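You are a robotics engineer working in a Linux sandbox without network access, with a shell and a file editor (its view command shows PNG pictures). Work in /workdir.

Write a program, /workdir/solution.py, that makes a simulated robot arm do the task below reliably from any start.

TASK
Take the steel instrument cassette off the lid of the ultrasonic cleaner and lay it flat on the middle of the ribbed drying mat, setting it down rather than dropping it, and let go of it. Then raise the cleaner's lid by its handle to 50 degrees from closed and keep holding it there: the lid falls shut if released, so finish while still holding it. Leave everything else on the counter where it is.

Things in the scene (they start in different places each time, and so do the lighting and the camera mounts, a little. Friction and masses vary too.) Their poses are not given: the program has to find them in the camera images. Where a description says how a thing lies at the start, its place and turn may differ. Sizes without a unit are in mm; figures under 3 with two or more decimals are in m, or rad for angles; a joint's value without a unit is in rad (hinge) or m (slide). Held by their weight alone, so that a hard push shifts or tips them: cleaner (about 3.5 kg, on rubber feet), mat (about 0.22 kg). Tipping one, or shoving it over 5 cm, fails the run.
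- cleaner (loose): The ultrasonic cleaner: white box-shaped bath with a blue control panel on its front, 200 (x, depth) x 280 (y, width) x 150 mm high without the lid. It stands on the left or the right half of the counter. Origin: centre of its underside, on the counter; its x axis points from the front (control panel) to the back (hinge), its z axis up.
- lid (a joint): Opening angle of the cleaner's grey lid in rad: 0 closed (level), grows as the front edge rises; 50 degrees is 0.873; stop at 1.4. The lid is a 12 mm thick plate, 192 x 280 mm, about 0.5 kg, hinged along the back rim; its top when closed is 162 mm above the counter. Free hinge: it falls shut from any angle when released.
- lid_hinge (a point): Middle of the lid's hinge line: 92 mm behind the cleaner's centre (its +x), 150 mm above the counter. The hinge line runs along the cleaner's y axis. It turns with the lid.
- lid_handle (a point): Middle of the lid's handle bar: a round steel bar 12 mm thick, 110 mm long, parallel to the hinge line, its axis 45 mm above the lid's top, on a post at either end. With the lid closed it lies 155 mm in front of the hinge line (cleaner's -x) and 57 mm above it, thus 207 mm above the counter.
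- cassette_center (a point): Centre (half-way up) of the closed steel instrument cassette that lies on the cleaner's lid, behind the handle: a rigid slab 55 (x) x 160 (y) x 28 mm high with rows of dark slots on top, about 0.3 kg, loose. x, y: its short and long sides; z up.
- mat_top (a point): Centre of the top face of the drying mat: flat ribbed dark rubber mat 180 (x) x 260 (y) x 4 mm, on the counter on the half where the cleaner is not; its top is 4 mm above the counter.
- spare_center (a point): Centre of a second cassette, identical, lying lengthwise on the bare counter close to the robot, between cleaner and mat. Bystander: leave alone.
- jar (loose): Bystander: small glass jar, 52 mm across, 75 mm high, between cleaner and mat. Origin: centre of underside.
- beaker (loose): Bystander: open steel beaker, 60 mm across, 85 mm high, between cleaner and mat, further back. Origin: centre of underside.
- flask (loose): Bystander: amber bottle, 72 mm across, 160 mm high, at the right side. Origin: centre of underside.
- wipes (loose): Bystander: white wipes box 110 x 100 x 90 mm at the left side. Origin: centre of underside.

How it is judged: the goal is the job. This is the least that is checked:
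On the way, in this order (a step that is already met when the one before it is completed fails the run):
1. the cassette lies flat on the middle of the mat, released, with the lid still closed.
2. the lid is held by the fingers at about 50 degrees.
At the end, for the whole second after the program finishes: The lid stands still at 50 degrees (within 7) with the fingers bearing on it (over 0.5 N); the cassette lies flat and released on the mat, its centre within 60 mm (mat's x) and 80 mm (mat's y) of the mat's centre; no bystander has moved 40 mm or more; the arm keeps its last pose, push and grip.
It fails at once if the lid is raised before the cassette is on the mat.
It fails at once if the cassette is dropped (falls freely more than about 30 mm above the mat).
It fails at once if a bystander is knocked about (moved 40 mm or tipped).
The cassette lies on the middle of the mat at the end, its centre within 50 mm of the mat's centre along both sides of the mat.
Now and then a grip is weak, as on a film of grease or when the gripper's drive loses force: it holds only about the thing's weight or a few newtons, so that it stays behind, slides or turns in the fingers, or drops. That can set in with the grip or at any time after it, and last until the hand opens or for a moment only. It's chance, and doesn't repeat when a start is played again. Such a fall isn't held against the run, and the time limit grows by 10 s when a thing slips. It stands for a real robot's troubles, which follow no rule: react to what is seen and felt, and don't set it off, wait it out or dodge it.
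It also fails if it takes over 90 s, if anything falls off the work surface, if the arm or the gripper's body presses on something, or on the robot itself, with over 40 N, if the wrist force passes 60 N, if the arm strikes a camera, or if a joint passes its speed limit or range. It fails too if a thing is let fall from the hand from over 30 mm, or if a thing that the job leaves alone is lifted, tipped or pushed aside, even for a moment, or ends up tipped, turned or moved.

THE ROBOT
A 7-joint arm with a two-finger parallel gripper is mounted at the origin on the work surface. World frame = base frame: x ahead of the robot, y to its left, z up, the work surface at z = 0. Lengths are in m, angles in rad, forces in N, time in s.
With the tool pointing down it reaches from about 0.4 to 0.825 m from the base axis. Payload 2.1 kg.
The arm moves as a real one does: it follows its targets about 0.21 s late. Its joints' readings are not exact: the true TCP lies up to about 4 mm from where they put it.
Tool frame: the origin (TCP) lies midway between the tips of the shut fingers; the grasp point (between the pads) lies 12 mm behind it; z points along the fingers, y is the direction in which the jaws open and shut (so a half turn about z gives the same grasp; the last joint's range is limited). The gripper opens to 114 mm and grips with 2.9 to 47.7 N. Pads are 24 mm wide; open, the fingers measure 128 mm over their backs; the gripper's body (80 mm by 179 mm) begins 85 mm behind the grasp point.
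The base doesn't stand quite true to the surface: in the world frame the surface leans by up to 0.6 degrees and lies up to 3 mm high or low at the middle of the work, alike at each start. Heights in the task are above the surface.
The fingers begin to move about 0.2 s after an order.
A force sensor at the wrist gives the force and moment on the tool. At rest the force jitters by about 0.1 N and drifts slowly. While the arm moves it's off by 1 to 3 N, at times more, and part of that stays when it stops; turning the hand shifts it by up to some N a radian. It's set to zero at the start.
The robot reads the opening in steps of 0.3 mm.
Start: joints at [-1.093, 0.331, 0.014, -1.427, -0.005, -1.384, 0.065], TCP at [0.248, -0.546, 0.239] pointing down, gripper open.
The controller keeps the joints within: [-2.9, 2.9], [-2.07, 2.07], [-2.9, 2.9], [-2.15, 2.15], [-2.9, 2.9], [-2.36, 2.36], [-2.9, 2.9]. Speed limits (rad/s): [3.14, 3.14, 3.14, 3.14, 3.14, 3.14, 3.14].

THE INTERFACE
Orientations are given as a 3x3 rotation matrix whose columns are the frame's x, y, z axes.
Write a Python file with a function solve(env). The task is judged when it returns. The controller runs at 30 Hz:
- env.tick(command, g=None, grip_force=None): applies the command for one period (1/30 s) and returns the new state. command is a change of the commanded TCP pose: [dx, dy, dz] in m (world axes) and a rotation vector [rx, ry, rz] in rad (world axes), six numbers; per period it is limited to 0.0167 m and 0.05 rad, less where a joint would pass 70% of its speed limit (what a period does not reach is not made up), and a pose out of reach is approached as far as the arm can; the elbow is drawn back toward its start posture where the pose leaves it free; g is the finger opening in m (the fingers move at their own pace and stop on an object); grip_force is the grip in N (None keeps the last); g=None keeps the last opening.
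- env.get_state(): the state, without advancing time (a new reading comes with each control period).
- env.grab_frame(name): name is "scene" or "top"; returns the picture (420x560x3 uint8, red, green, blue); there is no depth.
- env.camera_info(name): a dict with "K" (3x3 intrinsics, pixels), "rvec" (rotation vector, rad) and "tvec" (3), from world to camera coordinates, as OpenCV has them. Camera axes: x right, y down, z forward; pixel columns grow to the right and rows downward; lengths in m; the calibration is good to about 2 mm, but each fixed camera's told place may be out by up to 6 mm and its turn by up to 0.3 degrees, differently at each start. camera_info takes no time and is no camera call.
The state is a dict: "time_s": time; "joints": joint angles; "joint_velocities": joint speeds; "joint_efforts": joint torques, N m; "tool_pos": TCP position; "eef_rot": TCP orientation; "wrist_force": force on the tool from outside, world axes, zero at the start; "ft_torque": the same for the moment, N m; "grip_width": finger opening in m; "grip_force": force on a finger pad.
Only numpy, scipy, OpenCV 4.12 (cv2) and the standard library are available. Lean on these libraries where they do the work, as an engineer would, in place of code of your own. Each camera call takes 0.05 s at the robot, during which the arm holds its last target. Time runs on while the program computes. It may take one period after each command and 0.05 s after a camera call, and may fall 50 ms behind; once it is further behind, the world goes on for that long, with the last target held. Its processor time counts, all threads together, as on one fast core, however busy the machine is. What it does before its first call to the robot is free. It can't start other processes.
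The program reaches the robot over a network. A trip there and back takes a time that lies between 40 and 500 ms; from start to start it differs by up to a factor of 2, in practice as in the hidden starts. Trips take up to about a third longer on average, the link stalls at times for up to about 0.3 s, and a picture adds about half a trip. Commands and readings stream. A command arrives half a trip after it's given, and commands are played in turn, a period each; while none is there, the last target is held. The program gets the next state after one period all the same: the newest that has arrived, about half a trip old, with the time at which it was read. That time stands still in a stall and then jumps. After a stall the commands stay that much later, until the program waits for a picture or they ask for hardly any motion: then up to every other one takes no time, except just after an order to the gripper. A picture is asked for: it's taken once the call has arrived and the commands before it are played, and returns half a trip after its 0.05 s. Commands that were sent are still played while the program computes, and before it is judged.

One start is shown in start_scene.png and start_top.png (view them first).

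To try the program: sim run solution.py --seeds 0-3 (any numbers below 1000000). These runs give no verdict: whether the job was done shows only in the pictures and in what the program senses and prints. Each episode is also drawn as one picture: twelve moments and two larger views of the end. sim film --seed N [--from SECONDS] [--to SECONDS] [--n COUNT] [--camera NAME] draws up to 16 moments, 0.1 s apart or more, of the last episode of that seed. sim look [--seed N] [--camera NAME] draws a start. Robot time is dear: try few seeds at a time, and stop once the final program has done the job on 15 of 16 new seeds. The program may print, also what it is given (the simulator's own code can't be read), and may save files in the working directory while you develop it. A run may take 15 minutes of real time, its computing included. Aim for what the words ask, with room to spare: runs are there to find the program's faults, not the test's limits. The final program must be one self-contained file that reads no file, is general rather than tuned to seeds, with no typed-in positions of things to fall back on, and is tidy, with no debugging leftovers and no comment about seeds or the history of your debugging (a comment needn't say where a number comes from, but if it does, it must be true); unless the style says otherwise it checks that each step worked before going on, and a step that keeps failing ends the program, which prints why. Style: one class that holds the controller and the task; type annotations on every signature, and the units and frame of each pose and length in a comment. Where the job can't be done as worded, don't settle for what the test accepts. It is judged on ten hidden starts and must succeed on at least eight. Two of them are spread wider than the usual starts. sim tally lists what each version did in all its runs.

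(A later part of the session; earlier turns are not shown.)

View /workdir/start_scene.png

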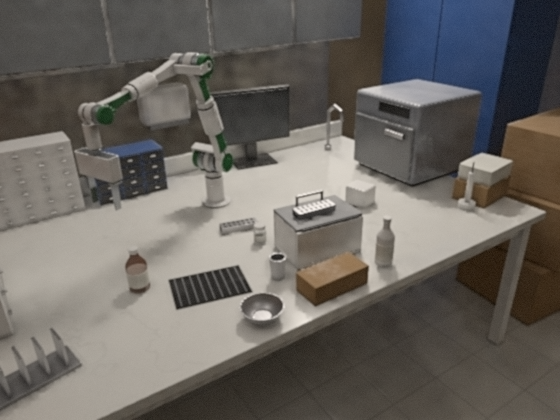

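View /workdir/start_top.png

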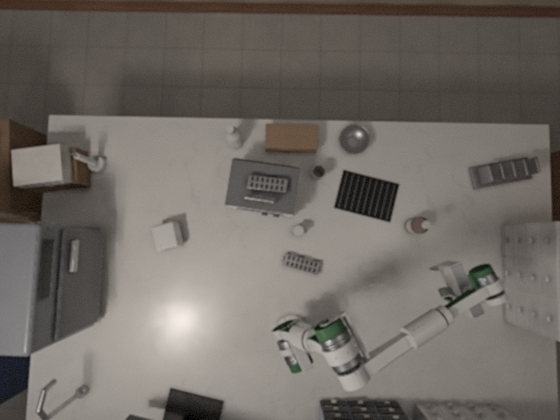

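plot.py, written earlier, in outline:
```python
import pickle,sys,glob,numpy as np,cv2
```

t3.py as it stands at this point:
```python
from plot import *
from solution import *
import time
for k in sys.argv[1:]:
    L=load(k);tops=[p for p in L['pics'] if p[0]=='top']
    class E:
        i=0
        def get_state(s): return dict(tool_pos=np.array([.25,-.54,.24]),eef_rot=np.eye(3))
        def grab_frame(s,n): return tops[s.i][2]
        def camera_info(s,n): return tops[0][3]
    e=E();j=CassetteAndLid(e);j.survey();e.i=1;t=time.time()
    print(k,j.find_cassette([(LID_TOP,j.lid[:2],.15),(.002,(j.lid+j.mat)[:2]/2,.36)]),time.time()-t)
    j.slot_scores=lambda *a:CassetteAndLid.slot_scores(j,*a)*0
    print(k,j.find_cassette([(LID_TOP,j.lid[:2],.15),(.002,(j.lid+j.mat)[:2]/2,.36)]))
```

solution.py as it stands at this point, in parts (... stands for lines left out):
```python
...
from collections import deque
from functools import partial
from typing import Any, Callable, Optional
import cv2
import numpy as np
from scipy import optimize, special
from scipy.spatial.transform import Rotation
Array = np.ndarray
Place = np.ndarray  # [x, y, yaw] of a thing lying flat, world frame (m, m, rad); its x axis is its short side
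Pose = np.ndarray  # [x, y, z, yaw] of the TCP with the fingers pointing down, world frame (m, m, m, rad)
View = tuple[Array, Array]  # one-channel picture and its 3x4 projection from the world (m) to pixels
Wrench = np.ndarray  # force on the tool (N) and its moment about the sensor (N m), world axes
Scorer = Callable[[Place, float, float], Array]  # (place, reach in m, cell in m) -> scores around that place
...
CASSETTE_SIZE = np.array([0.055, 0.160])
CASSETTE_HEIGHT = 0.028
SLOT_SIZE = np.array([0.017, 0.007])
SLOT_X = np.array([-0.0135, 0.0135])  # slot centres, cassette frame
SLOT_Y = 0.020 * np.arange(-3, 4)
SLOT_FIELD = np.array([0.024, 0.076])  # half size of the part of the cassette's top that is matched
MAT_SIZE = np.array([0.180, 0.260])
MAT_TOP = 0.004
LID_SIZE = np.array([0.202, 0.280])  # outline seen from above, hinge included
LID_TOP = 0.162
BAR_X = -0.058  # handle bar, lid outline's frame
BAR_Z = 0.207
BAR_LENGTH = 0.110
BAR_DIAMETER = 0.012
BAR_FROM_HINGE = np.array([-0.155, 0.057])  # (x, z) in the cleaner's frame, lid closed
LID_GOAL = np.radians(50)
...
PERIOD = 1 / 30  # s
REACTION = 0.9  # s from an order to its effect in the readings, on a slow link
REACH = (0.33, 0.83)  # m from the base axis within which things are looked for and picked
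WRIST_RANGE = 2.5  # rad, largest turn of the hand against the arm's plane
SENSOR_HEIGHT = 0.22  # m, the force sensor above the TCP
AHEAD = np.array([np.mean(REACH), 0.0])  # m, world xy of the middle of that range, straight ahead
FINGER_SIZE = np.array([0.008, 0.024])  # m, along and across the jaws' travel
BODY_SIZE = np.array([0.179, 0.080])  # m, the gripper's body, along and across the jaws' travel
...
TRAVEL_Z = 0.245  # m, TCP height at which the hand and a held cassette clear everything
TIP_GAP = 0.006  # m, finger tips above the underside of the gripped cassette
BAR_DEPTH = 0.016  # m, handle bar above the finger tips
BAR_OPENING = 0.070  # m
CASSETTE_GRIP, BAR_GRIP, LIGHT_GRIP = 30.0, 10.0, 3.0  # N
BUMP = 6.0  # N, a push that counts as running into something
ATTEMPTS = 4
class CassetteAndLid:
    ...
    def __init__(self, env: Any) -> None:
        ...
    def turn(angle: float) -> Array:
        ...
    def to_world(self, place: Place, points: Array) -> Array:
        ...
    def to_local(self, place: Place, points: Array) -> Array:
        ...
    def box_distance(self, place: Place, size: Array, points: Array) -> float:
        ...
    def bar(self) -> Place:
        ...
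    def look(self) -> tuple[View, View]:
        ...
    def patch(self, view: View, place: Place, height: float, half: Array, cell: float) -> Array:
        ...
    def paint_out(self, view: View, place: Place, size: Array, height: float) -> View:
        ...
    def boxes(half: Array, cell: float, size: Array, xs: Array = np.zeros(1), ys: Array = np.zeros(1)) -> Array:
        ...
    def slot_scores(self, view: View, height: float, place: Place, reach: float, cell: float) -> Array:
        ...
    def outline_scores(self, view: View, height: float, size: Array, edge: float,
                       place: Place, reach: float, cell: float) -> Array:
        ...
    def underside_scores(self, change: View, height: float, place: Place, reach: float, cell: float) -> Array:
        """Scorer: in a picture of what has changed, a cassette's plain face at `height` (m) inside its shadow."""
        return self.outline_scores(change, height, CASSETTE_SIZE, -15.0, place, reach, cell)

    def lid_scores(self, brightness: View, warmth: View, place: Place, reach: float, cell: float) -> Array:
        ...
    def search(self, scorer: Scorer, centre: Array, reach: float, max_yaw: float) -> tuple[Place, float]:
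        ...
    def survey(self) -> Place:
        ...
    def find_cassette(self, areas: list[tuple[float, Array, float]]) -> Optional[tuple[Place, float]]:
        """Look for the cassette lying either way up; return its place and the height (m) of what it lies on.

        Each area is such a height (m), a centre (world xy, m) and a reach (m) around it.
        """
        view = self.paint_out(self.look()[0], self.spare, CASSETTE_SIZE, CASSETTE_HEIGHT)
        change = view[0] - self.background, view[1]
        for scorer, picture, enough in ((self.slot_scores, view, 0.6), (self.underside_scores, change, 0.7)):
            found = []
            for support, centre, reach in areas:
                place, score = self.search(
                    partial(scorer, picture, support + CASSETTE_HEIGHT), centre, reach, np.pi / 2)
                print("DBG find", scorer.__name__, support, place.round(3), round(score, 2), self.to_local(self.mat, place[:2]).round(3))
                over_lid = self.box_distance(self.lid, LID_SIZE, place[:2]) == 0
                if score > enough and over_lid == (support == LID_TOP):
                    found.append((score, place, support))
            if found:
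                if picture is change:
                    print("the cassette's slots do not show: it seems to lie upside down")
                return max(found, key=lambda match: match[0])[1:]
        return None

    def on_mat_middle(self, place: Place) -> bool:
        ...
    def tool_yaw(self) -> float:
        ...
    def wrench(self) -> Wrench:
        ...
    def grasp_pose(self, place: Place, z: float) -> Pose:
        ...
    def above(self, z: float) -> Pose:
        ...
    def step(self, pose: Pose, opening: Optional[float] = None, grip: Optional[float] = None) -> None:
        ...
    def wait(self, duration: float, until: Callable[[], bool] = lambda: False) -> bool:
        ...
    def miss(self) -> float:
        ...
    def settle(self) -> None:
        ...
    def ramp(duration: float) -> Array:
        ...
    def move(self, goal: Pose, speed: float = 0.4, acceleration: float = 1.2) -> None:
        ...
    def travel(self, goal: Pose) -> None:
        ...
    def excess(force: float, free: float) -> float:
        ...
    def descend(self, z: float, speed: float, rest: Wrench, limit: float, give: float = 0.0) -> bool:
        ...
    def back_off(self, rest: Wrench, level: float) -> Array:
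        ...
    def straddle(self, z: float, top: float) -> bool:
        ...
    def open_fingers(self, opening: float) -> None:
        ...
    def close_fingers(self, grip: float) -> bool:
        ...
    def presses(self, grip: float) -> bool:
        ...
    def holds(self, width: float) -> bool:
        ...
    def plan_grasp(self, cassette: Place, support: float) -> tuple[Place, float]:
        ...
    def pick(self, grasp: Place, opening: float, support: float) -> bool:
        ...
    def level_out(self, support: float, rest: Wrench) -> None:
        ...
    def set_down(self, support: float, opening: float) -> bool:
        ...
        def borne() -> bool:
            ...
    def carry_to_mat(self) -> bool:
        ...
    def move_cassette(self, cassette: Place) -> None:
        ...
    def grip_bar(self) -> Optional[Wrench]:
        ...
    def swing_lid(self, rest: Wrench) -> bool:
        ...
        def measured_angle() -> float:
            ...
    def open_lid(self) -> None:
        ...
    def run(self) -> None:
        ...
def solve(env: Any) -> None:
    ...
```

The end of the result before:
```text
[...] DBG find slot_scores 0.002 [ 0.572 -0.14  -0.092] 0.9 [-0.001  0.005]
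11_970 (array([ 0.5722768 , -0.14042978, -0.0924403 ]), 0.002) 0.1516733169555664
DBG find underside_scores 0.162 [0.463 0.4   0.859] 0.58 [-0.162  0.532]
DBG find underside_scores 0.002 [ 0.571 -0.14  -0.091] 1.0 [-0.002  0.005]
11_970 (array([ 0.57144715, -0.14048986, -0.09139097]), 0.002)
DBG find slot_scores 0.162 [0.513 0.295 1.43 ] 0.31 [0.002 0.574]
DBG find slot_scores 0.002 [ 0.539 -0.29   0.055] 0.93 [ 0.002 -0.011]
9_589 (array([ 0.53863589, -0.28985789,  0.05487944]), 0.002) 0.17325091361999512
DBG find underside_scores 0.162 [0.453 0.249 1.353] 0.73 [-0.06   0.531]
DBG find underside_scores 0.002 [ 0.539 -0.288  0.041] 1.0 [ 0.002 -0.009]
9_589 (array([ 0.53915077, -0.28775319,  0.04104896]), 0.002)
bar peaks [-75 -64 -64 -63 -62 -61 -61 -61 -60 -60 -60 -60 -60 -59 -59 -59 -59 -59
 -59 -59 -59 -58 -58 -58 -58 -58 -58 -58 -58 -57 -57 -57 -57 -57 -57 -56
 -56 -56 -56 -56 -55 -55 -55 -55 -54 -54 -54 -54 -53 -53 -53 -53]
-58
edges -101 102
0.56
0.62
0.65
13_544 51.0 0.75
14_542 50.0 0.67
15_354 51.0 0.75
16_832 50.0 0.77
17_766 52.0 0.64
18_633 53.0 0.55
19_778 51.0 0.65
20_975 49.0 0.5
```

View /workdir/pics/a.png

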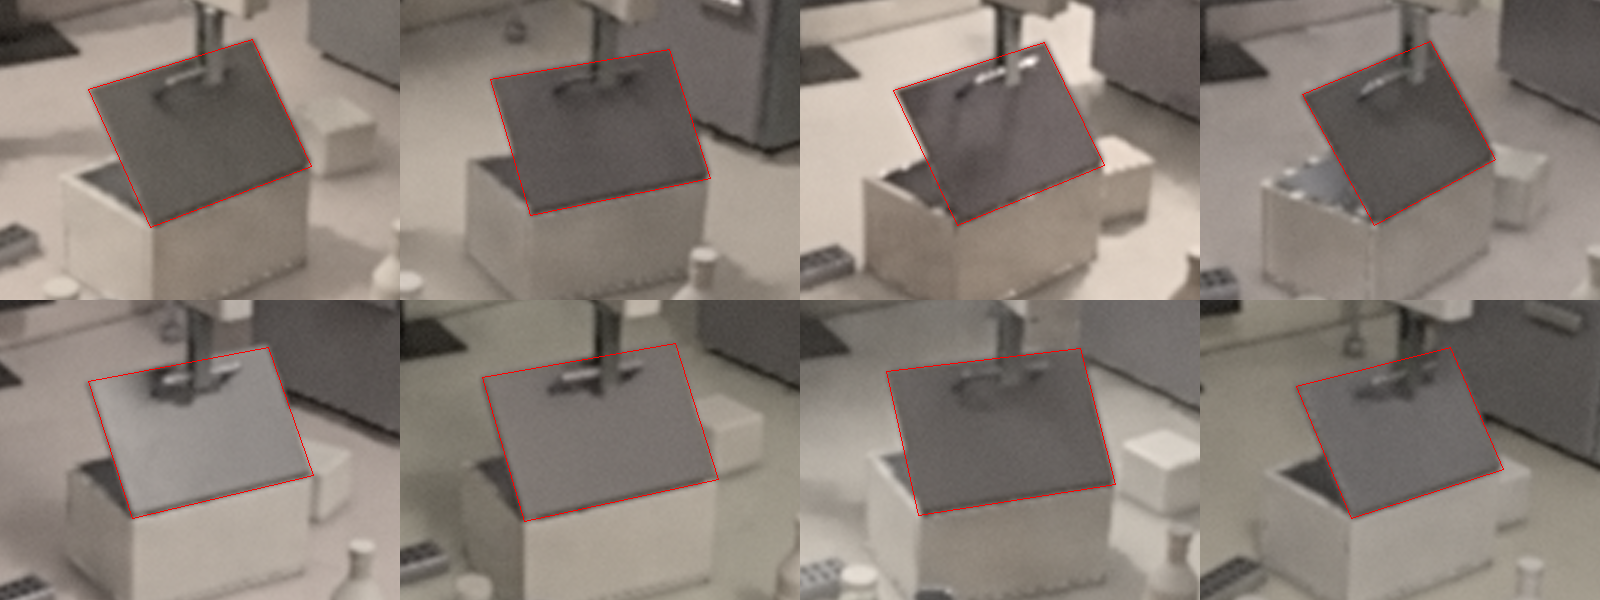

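```bash
cd /workdir; cat > t6.py <<'E'
from plot import *
from solution import *
L=load('5_589');tops=[p for p in L['pics'] if p[0]=='top']
class E:
    i=0
    def get_state(s): return dict(tool_pos=np.array([.25,-.54,.24]),eef_rot=np.eye(3))
    def grab_frame(s,n): return tops[s.i][2]
    def camera_info(s,n): return tops[0][3]
e=E();j=CassetteAndLid(e);j.survey();e.i=1;v=j.look()[0];ch=v[0]-j.background,v[1]
for sh in (0,.004,.008):
  for ed in (15,8):
    f=partial(j.outline_scores,ch,.028,CASSETTE_SIZE-sh,-ed)
    p,s=j.search(f,np.array([.7,.17]),.04,1.5);print(sh,ed,p,s,j.search(f,(j.lid+j.mat)[:2]/2,.36,1.5))
im=j.patch(ch,p,.028,np.array([35,55]),.002);print(im[:,35:75].mean(1).round(2));print(im[28:42].mean(0).round(2))
E
python3 t6.py
```

```text
0 15 [0.71558488 0.13117211 1.5085188 ] 0.3698963522911072 (array([ 0.48296996, -0.00959677,  1.50356694]), 0.6070370674133301)
0 8 [0.71566002 0.13141113 1.5019073 ] 0.43502455949783325 (array([ 0.48295103, -0.00907171,  1.51006848]), 0.7229108214378357)
0.004 15 [0.71517146 0.12684296 1.5220247 ] 0.3610754609107971 (array([ 0.48166132, -0.00951471,  1.50262973]), 0.6548507213592529)
0.004 8 [0.71464795 0.12855769 1.50147199] 0.42476195096969604 (array([ 0.57223242,  0.02938491, -0.63716428]), 0.5898200273513794)
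0.008 15 [0.66193162 0.14191431 0.23439832] 0.7921195030212402 (array([0.66183192, 0.14172647, 0.23627992]), 0.7917439341545105)
0.008 8 [0.66219138 0.14162238 0.23545981] 0.9107174277305603 (array([0.66225995, 0.14176899, 0.2346614 ]), 0.9109721779823303)
[-0.01 -0.01 -0.01 -0.02 -0.03 -0.05 -0.08 -0.12 -0.18 -0.24 -0.3  -0.37
 -0.43 -0.49 -0.54 -0.6  -0.67 -0.72 -0.73 -0.68 -0.56 -0.41 -0.27 -0.17
 -0.11 -0.07 -0.06 -0.06 -0.06 -0.06 -0.06 -0.06 -0.06 -0.06 -0.05 -0.05
 -0.05 -0.04 -0.04 -0.03 -0.03 -0.02 -0.02 -0.02 -0.02 -0.02 -0.04 -0.05
 -0.07 -0.08 -0.09 -0.08 -0.07 -0.06 -0.05 -0.03 -0.02 -0.01 -0.01 -0.
  0.    0.    0.    0.    0.    0.    0.    0.    0.   -0.   -0.  ]
[-0.   -0.01 -0.01 -0.   -0.   -0.01 -0.03 -0.04 -0.05 -0.06 -0.08 -0.11
 -0.14 -0.19 -0.23 -0.24 -0.22 -0.17 -0.11 -0.07 -0.04 -0.03 -0.03 -0.03
 -0.03 -0.03 -0.03 -0.03 -0.03 -0.04 -0.04 -0.04 -0.04 -0.04 -0.04 -0.04
 -0.04 -0.04 -0.04 -0.04 -0.03 -0.03 -0.04 -0.03 -0.03 -0.03 -0.04 -0.04
 -0.04 -0.04 -0.04 -0.04 -0.05 -0.05 -0.05 -0.05 -0.05 -0.05 -0.05 -0.06
 -0.06 -0.06 -0.06 -0.06 -0.06 -0.06 -0.06 -0.06 -0.06 -0.06 -0.05 -0.05
 -0.05 -0.05 -0.05 -0.06 -0.06 -0.06 -0.05 -0.05 -0.06 -0.06 -0.06 -0.05
 -0.05 -0.06 -0.06 -0.06 -0.06 -0.05 -0.06 -0.07 -0.1  -0.15 -0.21 -0.25
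 -0.25 -0.22 -0.17 -0.12 -0.09 -0.07 -0.05 -0.04 -0.03 -0.02 -0.01 -0.01
 -0.    0.    0.  ]
```

```bash
cd /workdir; python3 - <<'E'
s=open('solution.py').read()
def R(a,b):
    global s
    assert s.count(a)==1,a
    s=s.replace(a,b)
R("        return self.outline_scores(change, height, CASSETTE_SIZE, -15.0,","        face = CASSETTE_SIZE - 0.008  # m, the shadow blurs into its edges\n        return self.outline_scores(change, height, face, -10.0,")
R("change, 0.7)","change, 0.75)")
open('solution.py','w').write(s)
E
python3 t3.py 5_589 4_122 12_334 11_970 9_589 | grep -e underside; sed -i '/print("DBG/d' solution.py; awk 'length>120' solution.py; cat solution.py
```

```text
DBG find underside_scores 0.162 [ 0.545  0.062 -0.479] 0.53 [0.024 0.341]
DBG find underside_scores 0.002 [0.662 0.142 0.233] 0.87 [0.144 0.415]
DBG find underside_scores 0.162 [ 0.545  0.062 -0.479] 0.53 [0.024 0.341]
DBG find underside_scores 0.002 [0.662 0.142 0.233] 0.87 [0.144 0.415]
DBG find underside_scores 0.162 [ 0.554  0.297 -0.072] 0.88 [-0.045  0.507]
DBG find underside_scores 0.002 [ 0.562  0.315 -0.069] 0.86 [-0.042  0.526]
DBG find underside_scores 0.162 [ 0.381  0.385 -0.55 ] 0.47 [-0.157  0.523]
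DBG find underside_scores 0.002 [ 0.497 -0.068  1.475] 0.69 [-0.006  0.08 ]
DBG find underside_scores 0.162 [0.465 0.378 1.489] 0.6 [-0.158  0.51 ]
DBG find underside_scores 0.002 [ 0.571 -0.143 -0.096] 0.92 [-0.001  0.003]
DBG find underside_scores 0.162 [ 0.293  0.283 -1.007] 0.86 [-0.218  0.572]
DBG find underside_scores 0.002 [ 0.538 -0.275  0.058] 0.89 [0.002 0.004]
"""Move the cassette from the cleaner's lid to the drying mat, then hold the lid open at 50 degrees.

Lengths are in m, angles in rad, forces in N and times in s. Positions and forces are in the world
(robot base) frame unless a comment names another one.
"""
from collections import deque
from functools import partial
from typing import Any, Callable, Optional

import cv2
import numpy as np
from scipy import optimize, special
from scipy.spatial.transform import Rotation

Array = np.ndarray
Place = np.ndarray  # [x, y, yaw] of a thing lying flat, world frame (m, m, rad); its x axis is its short side
Pose = np.ndarray  # [x, y, z, yaw] of the TCP with the fingers pointing down, world frame (m, m, m, rad)
View = tuple[Array, Array]  # one-channel picture and its 3x4 projection from the world (m) to pixels
Wrench = np.ndarray  # force on the tool (N) and its moment about the sensor (N m), world axes
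Scorer = Callable[[Place, float, float], Array]  # (place, reach in m, cell in m) -> scores around that place

# The things (m). Sizes are (x, y) in the thing's own frame, heights are above the counter.
CASSETTE_SIZE = np.array([0.055, 0.160])
CASSETTE_HEIGHT = 0.028
SLOT_SIZE = np.array([0.017, 0.007])
SLOT_X = np.array([-0.0135, 0.0135])  # slot centres, cassette frame
SLOT_Y = 0.020 * np.arange(-3, 4)
SLOT_FIELD = np.array([0.024, 0.076])  # half size of the part of the cassette's top that is matched
MAT_SIZE = np.array([0.180, 0.260])
MAT_TOP = 0.004
LID_SIZE = np.array([0.202, 0.280])  # outline seen from above, hinge included
LID_TOP = 0.162
BAR_X = -0.058  # handle bar, lid outline's frame
BAR_Z = 0.207
BAR_LENGTH = 0.110
BAR_DIAMETER = 0.012
BAR_FROM_HINGE = np.array([-0.155, 0.057])  # (x, z) in the cleaner's frame, lid closed
LID_GOAL = np.radians(50)

# The robot.
PERIOD = 1 / 30  # s
REACTION = 0.9  # s from an order to its effect in the readings, on a slow link
REACH = (0.33, 0.83)  # m from the base axis within which things are looked for and picked
WRIST_RANGE = 2.5  # rad, largest turn of the hand against the arm's plane
SENSOR_HEIGHT = 0.22  # m, the force sensor above the TCP
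AHEAD = np.array([np.mean(REACH), 0.0])  # m, world xy of the middle of that range, straight ahead
FINGER_SIZE = np.array([0.008, 0.024])  # m, along and across the jaws' travel
BODY_SIZE = np.array([0.179, 0.080])  # m, the gripper's body, along and across the jaws' travel

# The motions.
TRAVEL_Z = 0.245  # m, TCP height at which the hand and a held cassette clear everything
TIP_GAP = 0.006  # m, finger tips above the underside of the gripped cassette
BAR_DEPTH = 0.016  # m, handle bar above the finger tips
BAR_OPENING = 0.070  # m
CASSETTE_GRIP, BAR_GRIP, LIGHT_GRIP = 30.0, 10.0, 3.0  # N
BUMP = 6.0  # N, a push that counts as running into something
ATTEMPTS = 4


class CassetteAndLid:
    """The perception, the arm controller and the task."""

    def __init__(self, env: Any) -> None:
        cv2.setNumThreads(1)
        self.env = env
        self.state = env.get_state()
        self.wrenches: deque[Wrench] = deque([np.zeros(6)], maxlen=round(REACTION / PERIOD))
        self.target: Pose = np.append(self.state["tool_pos"], self.tool_yaw())
        self.park: Pose = self.target.copy()  # the start pose, where the arm hides nothing from the camera
        self.background: Array = np.zeros(0)  # log brightness without the cassettes; survey() sets it and the places
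        self.lid: Place = np.zeros(3)
        self.mat: Place = np.zeros(3)
        self.spare: Place = np.zeros(3)

    # ------------------------------------------------------------------ geometry

    @staticmethod
    def turn(angle: float) -> Array:
        """2x2 rotation by `angle` (rad)."""
        return np.array([[np.cos(angle), -np.sin(angle)], [np.sin(angle), np.cos(angle)]])

    def to_world(self, place: Place, points: Array) -> Array:
        """World xy (m) of points given in the frame of `place` (m)."""
        return points @ self.turn(place[2]).T + place[:2]

    def to_local(self, place: Place, points: Array) -> Array:
        """World xy points (m) in the frame of `place` (m)."""
        return (points - place[:2]) @ self.turn(place[2])

    def box_distance(self, place: Place, size: Array, points: Array) -> float:
        """Least distance (m) from world xy points (m) to the rectangle of `size` (m) at `place`."""
        outside = np.maximum(np.abs(self.to_local(place, points)) - size / 2, 0)
        return float(np.linalg.norm(outside, axis=-1).min())

    def bar(self) -> Place:
        """Place of the closed lid's handle bar."""
        return np.append(self.to_world(self.lid, np.array([BAR_X, 0.0])), self.lid[2])

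    # ------------------------------------------------------------------ perception

    def look(self) -> tuple[View, View]:
        """Take a picture with the top camera; return its log brightness and its warmth, log(red / blue)."""
        picture = self.env.grab_frame("top").astype(np.float32) + 8  # the offset calms the noise in dark parts
        info = self.env.camera_info("top")
        projection = info["K"] @ np.column_stack([cv2.Rodrigues(info["rvec"])[0], info["tvec"]])
        warmth = cv2.GaussianBlur(np.log(picture[..., 0] / picture[..., 2]), (0, 0), 1.0)
        return (np.log(picture.mean(axis=2)), projection), (warmth, projection)

    def patch(self, view: View, place: Place, height: float, half: Array, cell: float) -> Array:
        """The level plane at `height` (m), `half` cells of `cell` (m) to either side of `place`.

        Rows run along the place's x axis and columns along its y axis.
        """
        plane = np.zeros((4, 3))
        plane[:2, :2] = self.turn(place[2])
        plane[:, 2] = place[0], place[1], height, 1
        grid = np.array([[0, cell, -half[0] * cell], [cell, 0, -half[1] * cell], [0, 0, 1]])
        return cv2.warpPerspective(view[0], view[1] @ plane @ grid, (2 * half[1] + 1, 2 * half[0] + 1),
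                                   flags=cv2.INTER_LINEAR | cv2.WARP_INVERSE_MAP, borderMode=cv2.BORDER_REPLICATE)

    def paint_out(self, view: View, place: Place, size: Array, height: float) -> View:
        """The view with the rectangle of `size` (m) at `place` and `height` (m) filled in from around it."""
        corners = self.to_world(place, size / 2 * [[1, 1], [1, -1], [-1, -1], [-1, 1]])
        pixels = cv2.perspectiveTransform(np.insert(corners, 2, height, axis=1)[None], view[1])[0]
        mask = cv2.fillConvexPoly(np.zeros(view[0].shape, np.uint8), np.rint(pixels).astype(np.int32), 1)
        return cv2.inpaint(view[0], mask, 3, cv2.INPAINT_NS), view[1]

    @staticmethod
    def boxes(half: Array, cell: float, size: Array, xs: Array = np.zeros(1), ys: Array = np.zeros(1)) -> Array:
        """Template laid out like a patch: boxes of `size` (m) centred on the grid `xs` by `ys` (m), blurred."""
        blur = 0.003  # m
        profiles = []
        for count, width, centres in zip(half, size, (xs, ys)):
            offset = np.arange(-count, count + 1)[:, None] * cell - centres
            profiles.append(np.sum(special.ndtr((offset + width / 2) / blur)
                                   - special.ndtr((offset - width / 2) / blur), axis=1))
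        return np.outer(*profiles).astype(np.float32)

    def slot_scores(self, view: View, height: float, place: Place, reach: float, cell: float) -> Array:
        """Scorer: correlation with a cassette's slots at `height` (m)."""
        half = np.rint(SLOT_FIELD / cell).astype(int)
        image = self.patch(view, place, height, half + round(reach / cell), cell)
        return cv2.matchTemplate(image, -self.boxes(half, cell, SLOT_SIZE, SLOT_X, SLOT_Y), cv2.TM_CCOEFF_NORMED)

    def outline_scores(self, view: View, height: float, size: Array, edge: float,
                       place: Place, reach: float, cell: float) -> Array:
        """Scorer: the share of a rectangle's outline (`size` at `height`, m) that shows as an edge.

        `edge` (1/m) is the outward rise of the picture's values that counts as one: negative for a bright thing.
        """
        half = np.rint(size / 2 / cell).astype(int)
        hx, hy = half
        image = self.patch(view, place, height, half + round(reach / cell) + 1, cell)
        slope_x, slope_y = (np.tanh(slope[1:-1, 1:-1] / edge) for slope in np.gradient(image, cell))
        long_sides = cv2.blur(slope_x, (2 * hy + 1, 1))[:, hy:-hy]
        short_sides = cv2.blur(slope_y, (1, 2 * hx + 1))[hx:-hx]
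        return (long_sides[2 * hx:] - long_sides[:-2 * hx] + short_sides[:, 2 * hy:] - short_sides[:, :-2 * hy]) / 4

    def underside_scores(self, change: View, height: float, place: Place, reach: float, cell: float) -> Array:
        """Scorer: in a picture of what has changed, a cassette's plain face at `height` (m) inside its shadow."""
        face = CASSETTE_SIZE - 0.008  # m, the shadow blurs into its edges
        return self.outline_scores(change, height, face, -10.0, place, reach, cell)

    def lid_scores(self, brightness: View, warmth: View, place: Place, reach: float, cell: float) -> Array:
        """Scorer: the closed lid, darker and bluer than the counter; the tint tells it from its shadow."""
        half = np.rint((LID_SIZE / 2 + 0.03) / cell).astype(int)
        image = self.patch(warmth, place, LID_TOP, half + round(reach / cell), cell)
        image = np.clip(image, *np.percentile(image, [15, 85]).astype(np.float32))  # mutes colourful clutter
        tint = cv2.matchTemplate(image, -self.boxes(half, cell, LID_SIZE), cv2.TM_CCOEFF_NORMED)
        return (tint + self.outline_scores(brightness, LID_TOP, LID_SIZE, 20.0, place, reach, cell)) / 2

    def search(self, scorer: Scorer, centre: Array, reach: float, max_yaw: float) -> tuple[Place, float]:
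        """Best place and its score within `reach` (m) of `centre` (world xy, m) and `max_yaw` (rad) of yaw 0."""
        coarse, fine = 0.004, 0.002  # m per cell
        peaks = []
        for yaw in np.arange(-max_yaw, max_yaw, np.radians(3)):
            around = np.append(centre, yaw)
            scores = scorer(around, reach, coarse)
            _, peak, _, (column, row) = cv2.minMaxLoc(scores)
            offset = (np.array([row, column]) - np.array(scores.shape) // 2) * coarse
            peaks.append((peak, *self.to_world(around, offset), yaw))
        start = np.array(max(peaks)[1:])
        simplex = np.vstack([start, start + np.diag([fine, fine, 0.02])])
        fit = optimize.minimize(lambda place: -scorer(place, 0.0, fine)[0, 0], start, method="Nelder-Mead",
                                options={"initial_simplex": simplex, "xatol": 3e-4, "fatol": 1e-3})
        return fit.x, -float(fit.fun)

    def survey(self) -> Place:
        """Find the lid, the mat and both cassettes; return the place of the cassette on the lid."""
        for _ in range(ATTEMPTS):
            view, warmth = self.look()
            cassette, cassette_score = self.search(
                partial(self.slot_scores, view, LID_TOP + CASSETTE_HEIGHT), AHEAD, 0.55, 1.1)
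            before_cassette = self.to_world(cassette, np.array([BAR_X / 2, 0.0]))
            self.lid, lid_score = self.search(partial(self.lid_scores, view, warmth), before_cassette, 0.08, 0.9)
            other_half = AHEAD - [0, 0.28 * np.sign(self.lid[1])]
            self.mat, mat_score = self.search(
                partial(self.outline_scores, view, MAT_TOP, MAT_SIZE, 40.0), other_half, 0.28, np.pi / 2)
            self.spare, _ = self.search(partial(self.slot_scores, view, CASSETTE_HEIGHT), AHEAD * 0.7, 0.25, 1.1)
            if cassette_score > 0.6 and lid_score > 0.4 and mat_score > 0.6:
                with_shadow = CASSETTE_SIZE + 0.05
                view = self.paint_out(view, cassette, with_shadow, LID_TOP + CASSETTE_HEIGHT)
                self.background = self.paint_out(view, self.spare, CASSETTE_SIZE, CASSETTE_HEIGHT)[0]
                return cassette
        raise RuntimeError(f"cannot make out the scene (match of cassette {cassette_score:.2f}, "
                           f"lid {lid_score:.2f}, mat {mat_score:.2f})")

    def find_cassette(self, areas: list[tuple[float, Array, float]]) -> Optional[tuple[Place, float]]:
        """Look for the cassette lying either way up; return its place and the height (m) of what it lies on.

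        Each area is such a height (m), a centre (world xy, m) and a reach (m) around it.
        """
        view = self.paint_out(self.look()[0], self.spare, CASSETTE_SIZE, CASSETTE_HEIGHT)
        change = view[0] - self.background, view[1]
        for scorer, picture, enough in ((self.slot_scores, view, 0.6), (self.underside_scores, change, 0.75)):
            found = []
            for support, centre, reach in areas:
                place, score = self.search(
                    partial(scorer, picture, support + CASSETTE_HEIGHT), centre, reach, np.pi / 2)
                over_lid = self.box_distance(self.lid, LID_SIZE, place[:2]) == 0
                if score > enough and over_lid == (support == LID_TOP):
                    found.append((score, place, support))
            if found:
                if picture is change:
                    print("the cassette's slots do not show: it seems to lie upside down")
                return max(found, key=lambda match: match[0])[1:]
        return None

    def on_mat_middle(self, place: Place) -> bool:
        """Whether `place` is within 30 mm of the mat's centre along both of its sides."""
        return bool(np.abs(self.to_local(self.mat, place[:2])).max() < 0.03)

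    # ------------------------------------------------------------------ arm and gripper

    def tool_yaw(self) -> float:
        """Measured heading (rad) of the tool's x axis."""
        return float(np.arctan2(self.state["eef_rot"][1, 0], self.state["eef_rot"][0, 0]))

    def wrench(self) -> Wrench:
        """The latest wrench, filtered."""
        return np.median(list(self.wrenches)[-5:], axis=0)

    def grasp_pose(self, place: Place, z: float) -> Pose:
        """TCP pose at height `z` (m) with the jaws closing along the x axis of `place`."""
        yaws = place[2] + np.pi / 2 + np.pi * np.arange(-2, 2)
< truncated lines 258-311 >
....from_euler("xz", [np.pi, self.target[3]])
        tilt = (wanted * Rotation.from_matrix(self.state["eef_rot"]).inv()).as_rotvec()
        if self.miss() > 0.015 or np.linalg.norm(tilt) > 0.05:
            raise RuntimeError(f"the arm cannot reach {np.round(self.target, 3)}")
        self.state = self.env.tick([*(self.target[:3] - self.state["tool_pos"]), *tilt])

    @staticmethod
    def excess(force: float, free: float) -> float:
        """The part of `force` (N) that lies beyond +-`free` (N)."""
        return float(force - np.clip(force, -free, free))

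    def descend(self, z: float, speed: float, rest: Wrench, limit: float, give: float = 0.0) -> bool:
        """Go down to `z` (m) at `speed` (m/s); True if an upward force of `limit` (N) over `rest` stopped it.

        On the way the hand yields along its jaws at `give` (m/s per N).
        """
        jaws = np.append(self.state["eef_rot"][:2, 1], 0)
        while (push := (self.wrench() - rest)[:3])[2] < limit:
            if self.target[2] <= z:
                return False
            aside = give * PERIOD * self.excess(push @ jaws, 1.5) * jaws
            self.step(self.above(max(z, self.target[2] - speed * PERIOD)) + np.append(aside, 0))
        return True

    def back_off(self, rest: Wrench, level: float) -> Array:
        """Stop pressing after a touch at height `level` (m); return where it was, from the TCP (world xy, m)."""
        self.move(self.above(max(self.state["tool_pos"][2], self.target[2])), acceleration=5.0)
        self.wait(0.7 * REACTION)
        peak = max(self.wrenches, key=lambda wrench: wrench[2]) - rest
        moment = peak[3:] + np.cross([0, 0, SENSOR_HEIGHT + self.target[2] - level], peak[:3])
        return np.array([-moment[1], moment[0]]) / peak[2]

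    def straddle(self, z: float, top: float) -> bool:
        """Lower the open fingers to `z` (m) on either side of a thing `top` (m) high; False if they find no way."""
        rest = self.wrench()
        for _ in range(ATTEMPTS):
            if not (self.descend(z + 0.05, 0.03, rest, BUMP, 0.002) or self.descend(z, 0.016, rest, BUMP, 0.002)):
                self.wait(REACTION, lambda: self.miss() < 0.002)
                if (self.wrench() - rest)[2] < BUMP:
                    return True
            height = self.state["tool_pos"][2]
            jaws = self.state["eef_rot"][:2, 1]
            finger = np.sign(self.back_off(rest, height) @ jaws) * jaws
            self.move(self.above(height + 0.004))
            if height < z + 0.006:  # the tips have met what the thing lies on
                self.wait(REACTION)
                return True
            # A finger on the thing itself has to go further out, one on something taller further in.
            print(f"a finger landed on something {height:.3f} m high: stepping aside")
            self.move(self.target + [*(0.008 * finger * (1 if height < top + 0.008 else -1)), 0, 0])
            self.wait(REACTION)
        return False

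    def open_fingers(self, opening: float) -> None:
        """Set the fingers to `opening` (m) and wait for them."""
        self.step(self.target, opening, CASSETTE_GRIP)
        if not self.wait(3 * REACTION, lambda: abs(self.state["grip_width"] - opening) < 0.003):
            raise RuntimeError("the fingers do not open")

    def close_fingers(self, grip: float) -> bool:
        """Close with `grip` (N); return whether the pads came to press with about that force."""
        self.step(self.target, 0.0, grip)
        self.wait(2 * REACTION, lambda: self.presses(grip))
        self.wait(0.2)
        return self.presses(grip)

    def presses(self, grip: float) -> bool:
        """Whether the pads press with about `grip` (N)."""
        return bool(self.state["grip_force"] > 0.7 * grip)

    def holds(self, width: float) -> bool:
        """Whether the fingers stand on something of `width` (m)."""
        return abs(self.state["grip_width"] - width) < 0.004

    # ------------------------------------------------------------------ the cassette

    def plan_grasp(self, cassette: Place, support: float) -> tuple[Place, float]:
        """Where to grip the cassette lying at height `support` (m), and the opening (m) to approach it with."""
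        if not REACH[0] < np.hypot(*cassette[:2]) < REACH[1]:
            raise RuntimeError("the cassette lies out of reach")
        edge = np.linspace(-0.5, 0.5, 9)
        square = np.array([(x, y) for x in edge for y in edge])
        for slide in (0.0, 0.015, -0.015, 0.03, -0.03, 0.045, -0.045):  # m along the cassette
            grasp = np.append(self.to_world(cassette, np.array([0.0, slide])), cassette[2])
            for margin in np.arange(0.022, 0.007, -0.002):  # m of room on either side of each finger
                opening = CASSETTE_SIZE[0] + 2 * margin
                if support == LID_TOP:
                    finger = square * FINGER_SIZE + [(opening + FINGER_SIZE[0]) / 2, 0]
                    room = self.box_distance(self.bar(), np.array([BAR_DIAMETER, BAR_LENGTH + BAR_DIAMETER]),
                                             self.to_world(grasp, np.vstack([finger, -finger])))
                else:
                    room = self.box_distance(self.lid, LID_SIZE, self.to_world(grasp, square * BODY_SIZE))
                if room >= margin:
                    return grasp, opening
        raise RuntimeError("there is no room for the hand around the cassette")

    def pick(self, grasp: Place, opening: float, support: float) -> bool:
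        """Grip the cassette lying at height `support` (m) and lift it to TRAVEL_Z; False if that failed."""
        self.step(self.target, opening, CASSETTE_GRIP)
        self.travel(self.grasp_pose(grasp, TRAVEL_Z))
        if support < LID_TOP:
            self.move(self.above(0.1), 0.2)
            self.settle()
        if not self.straddle(support + TIP_GAP, support + CASSETTE_HEIGHT):
            print("the fingers find no way down beside the cassette")
            return False
        for _ in range(2):
            if self.close_fingers(CASSETTE_GRIP) and self.holds(CASSETTE_SIZE[0]):
                self.move(self.above(TRAVEL_Z), 0.15, 0.4)
                self.settle()
                if self.holds(CASSETTE_SIZE[0]) and self.presses(CASSETTE_GRIP):
                    return True
                print("the grip on the cassette gave way on lifting")
                self.set_down(support, opening)
                return False
            print("no firm grip on the cassette")
            self.open_fingers(opening)
        return False

    def level_out(self, support: float, rest: Wrench) -> None:
        """Lay down a cassette that has slid or turned in the fingers and now touches height `support` (m)."""
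        flat = support + TIP_GAP + 0.004  # m, TCP height to end at
        lengthwise = self.state["eef_rot"][:2, 0]
        lever = self.back_off(rest, support) @ lengthwise  # m from the TCP to the end that touches
        if not self.holds(CASSETTE_SIZE[0]):  # what felt like a touch was the cassette's weight leaving the hand
            return
        hang = max(self.target[2] - flat, 0.0)
        print(f"the cassette touched down {hang:.3f} m early")
        if hang < CASSETTE_HEIGHT:
            self.step(self.target, grip=LIGHT_GRIP)
            self.descend(flat, 0.015, rest, 15.0)
            return
        # Put the low end where it is to lie, then swing the hand down round it with a grip that lets it pivot.
        radius = np.hypot(lever, hang)
        to_end = np.append(np.sign(lever) * lengthwise, [0, 0])
        goal = self.above(flat)
        arc = [goal + radius * (1 - np.cos(angle)) * to_end + [0, 0, radius * np.sin(angle), 0]
               for angle in np.arctan2(hang, abs(lever)) * (1 - self.ramp(3.0))]
        lift = np.array([0, 0, 0.008, 0])
        for waypoint in (self.target + lift, arc[0] + lift, arc[0]):
            self.move(waypoint, 0.1)
        for pose in arc:
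            self.step(pose, grip=LIGHT_GRIP)
            if (self.wrench() - rest)[2] > 20.0:
                self.move(self.above(self.target[2] + 0.03))
                raise RuntimeError("the cassette is jammed in the fingers")

    def set_down(self, support: float, opening: float) -> bool:
        """Lower the cassette onto height `support` (m) by feel and open to `opening` (m); False if it is lost."""
        flat = support + TIP_GAP  # m, TCP height at which a cassette that kept its seat lands
        near, lowest = flat + 0.008, flat - 0.012  # m, the span in which that landing is expected
        rest = self.wrench()

        def borne() -> bool:
            return bool((self.wrench() - rest)[2] > 2.0)

        while self.holds(CASSETTE_SIZE[0]) and not borne() and self.target[2] > lowest:
            speed = 0.025 if self.target[2] > near else 0.006  # m/s
            self.step(self.above(self.target[2] - speed * PERIOD))
        if not self.holds(CASSETTE_SIZE[0]):
            return False
        if self.state["tool_pos"][2] > near:
            self.level_out(support, rest)
            self.descend(lowest, 0.006, rest, 2.0)
        landed = self.wait(REACTION, borne)
        self.move(self.above(max(self.target[2], self.state["tool_pos"][2] - 0.001)))
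        if not self.holds(CASSETTE_SIZE[0]):
            return False
        if not landed:
            raise RuntimeError("nothing can be felt under the cassette")
        self.open_fingers(opening)
        return True

    def carry_to_mat(self) -> bool:
        """Carry the lifted cassette to the middle of the mat and release it there; False if it got lost."""
        self.move(self.grasp_pose(self.mat, TRAVEL_Z))
        self.move(self.above(MAT_TOP + 0.125), 0.25)
        self.settle()
        if self.set_down(MAT_TOP, CASSETTE_SIZE[0] + 0.035):
            return True
        print("the cassette slipped out on the way")
        return False

    def move_cassette(self, cassette: Place) -> None:
        """Bring the cassette from its place on the lid to the middle of the mat and see that it is there."""
        support = LID_TOP
        for _ in range(ATTEMPTS):
            grasp, opening = self.plan_grasp(cassette, support)
            if self.pick(grasp, opening, support) and self.carry_to_mat():
                self.travel(self.grasp_pose(self.bar(), TRAVEL_Z))  # out of the camera's way
                seen = self.find_cassette([(MAT_TOP, self.mat[:2], 0.06)])
                if seen and self.on_mat_middle(seen[0]):
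                    return
            self.travel(self.park)
            halfway = (self.lid[:2] + self.mat[:2]) / 2
            seen = self.find_cassette([(LID_TOP, self.lid[:2], 0.15), (MAT_TOP / 2, halfway, 0.36)])
            if not seen:
                raise RuntimeError("the cassette is nowhere to be seen lying flat")
            cassette, support = seen
            if self.on_mat_middle(cassette):
                return
        raise RuntimeError("the cassette could not be brought to the mat")

    # ------------------------------------------------------------------ the lid

    def grip_bar(self) -> Optional[Wrench]:
        """From above the handle, centre the jaws on it by feel and grip it; return the unloaded wrench, or None."""
        self.open_fingers(BAR_OPENING)
        if not self.straddle(BAR_Z - BAR_DEPTH, BAR_Z + BAR_DIAMETER / 2):
            print("the fingers find no way down beside the handle")
            return None
        self.wait(0.2)
        rest = self.wrench()
        backward = np.append(self.turn(self.lid[2])[:, 0], 0)  # the cleaner's x axis
        self.close_fingers(LIGHT_GRIP)
        for _ in range(ATTEMPTS):
            # The first finger stops on the bar, which leaves the jaws open by twice their offset from it.
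            offset = max(self.state["grip_width"] - BAR_DIAMETER, 0) / 2
            towards_bar = np.sign((self.wrench() - rest)[:3] @ backward) * backward
            self.move(np.append(self.state["tool_pos"] + offset * towards_bar, self.target[3]))
            if offset < 0.001:
                break
            self.wait(REACTION)
        if self.close_fingers(BAR_GRIP) and self.holds(BAR_DIAMETER):
            return rest
        print("no firm grip on the handle")
        return None

    def swing_lid(self, rest: Wrench) -> bool:
        """Take the gripped handle round the hinge to LID_GOAL; False if it got lost.

        The arc yields to the forces over `rest` along its radius and along the bar, so the cleaner is not dragged.
        """
        backward, sideways = np.vstack([self.turn(self.lid[2]), np.zeros(2)]).T  # the cleaner's x and y axes
        plane = np.array([backward, [0, 0, 1]])  # takes world vectors to the cleaner's (x, z)
        hinge = self.target[:3] - BAR_FROM_HINGE @ plane  # m, centre of the TCP's arc
        radius = np.linalg.norm(BAR_FROM_HINGE)  # m
        closed = BAR_FROM_HINGE / radius

        def measured_angle() -> float:
            x, z = plane @ (self.state["tool_pos"] - hinge)
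            return float(np.arctan2(z, -x) - np.arctan2(closed[1], -closed[0]))

        drift = np.zeros(2)  # m, how far the arc has yielded for good, outward and along the bar
        for angle in LID_GOAL * np.append(self.ramp(5.0), np.ones(round(1.5 / PERIOD))):
            push = (self.wrench() - rest)[:3]
            load = np.array([self.excess(push @ axis, 1.0)
                             for axis in (self.turn(-measured_angle()) @ closed @ plane, sideways)])
            drift += [0.0003, 0.0005] * load * PERIOD  # gains in m/s per N
            outward, aside = drift + [0.00015, 0.0003] * load  # gains in m per N
            position = hinge + (radius + outward) * self.turn(-angle) @ closed @ plane + aside * sideways
            self.step(np.append(position, self.target[3]))
            if self.state["grip_width"] < BAR_DIAMETER / 2:
                print("the handle slipped out")
                return False
        print(f"the lid stands at {np.degrees(measured_angle()):.1f} degrees")
        return self.holds(BAR_DIAMETER) and abs(measured_angle() - LID_GOAL) < np.radians(4)

    def open_lid(self) -> None:
        """Raise the lid by its handle and keep hold of it."""
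        for _ in range(ATTEMPTS):
            self.travel(self.grasp_pose(self.bar(), TRAVEL_Z))
            rest = self.grip_bar()
            if rest is not None and self.swing_lid(rest):
                return
            self.open_fingers(BAR_OPENING)
        raise RuntimeError("the lid could not be raised")

    def run(self) -> None:
        """Do the job, or print why it had to stop."""
        try:
            self.move_cassette(self.survey())
            self.open_lid()
        except RuntimeError as reason:
            print(f"stopped: {reason}")
        else:
            print("done: the cassette is on the mat and the lid is held open")


def solve(env: Any) -> None:
    """Entry point."""
    CassetteAndLid(env).run()
```

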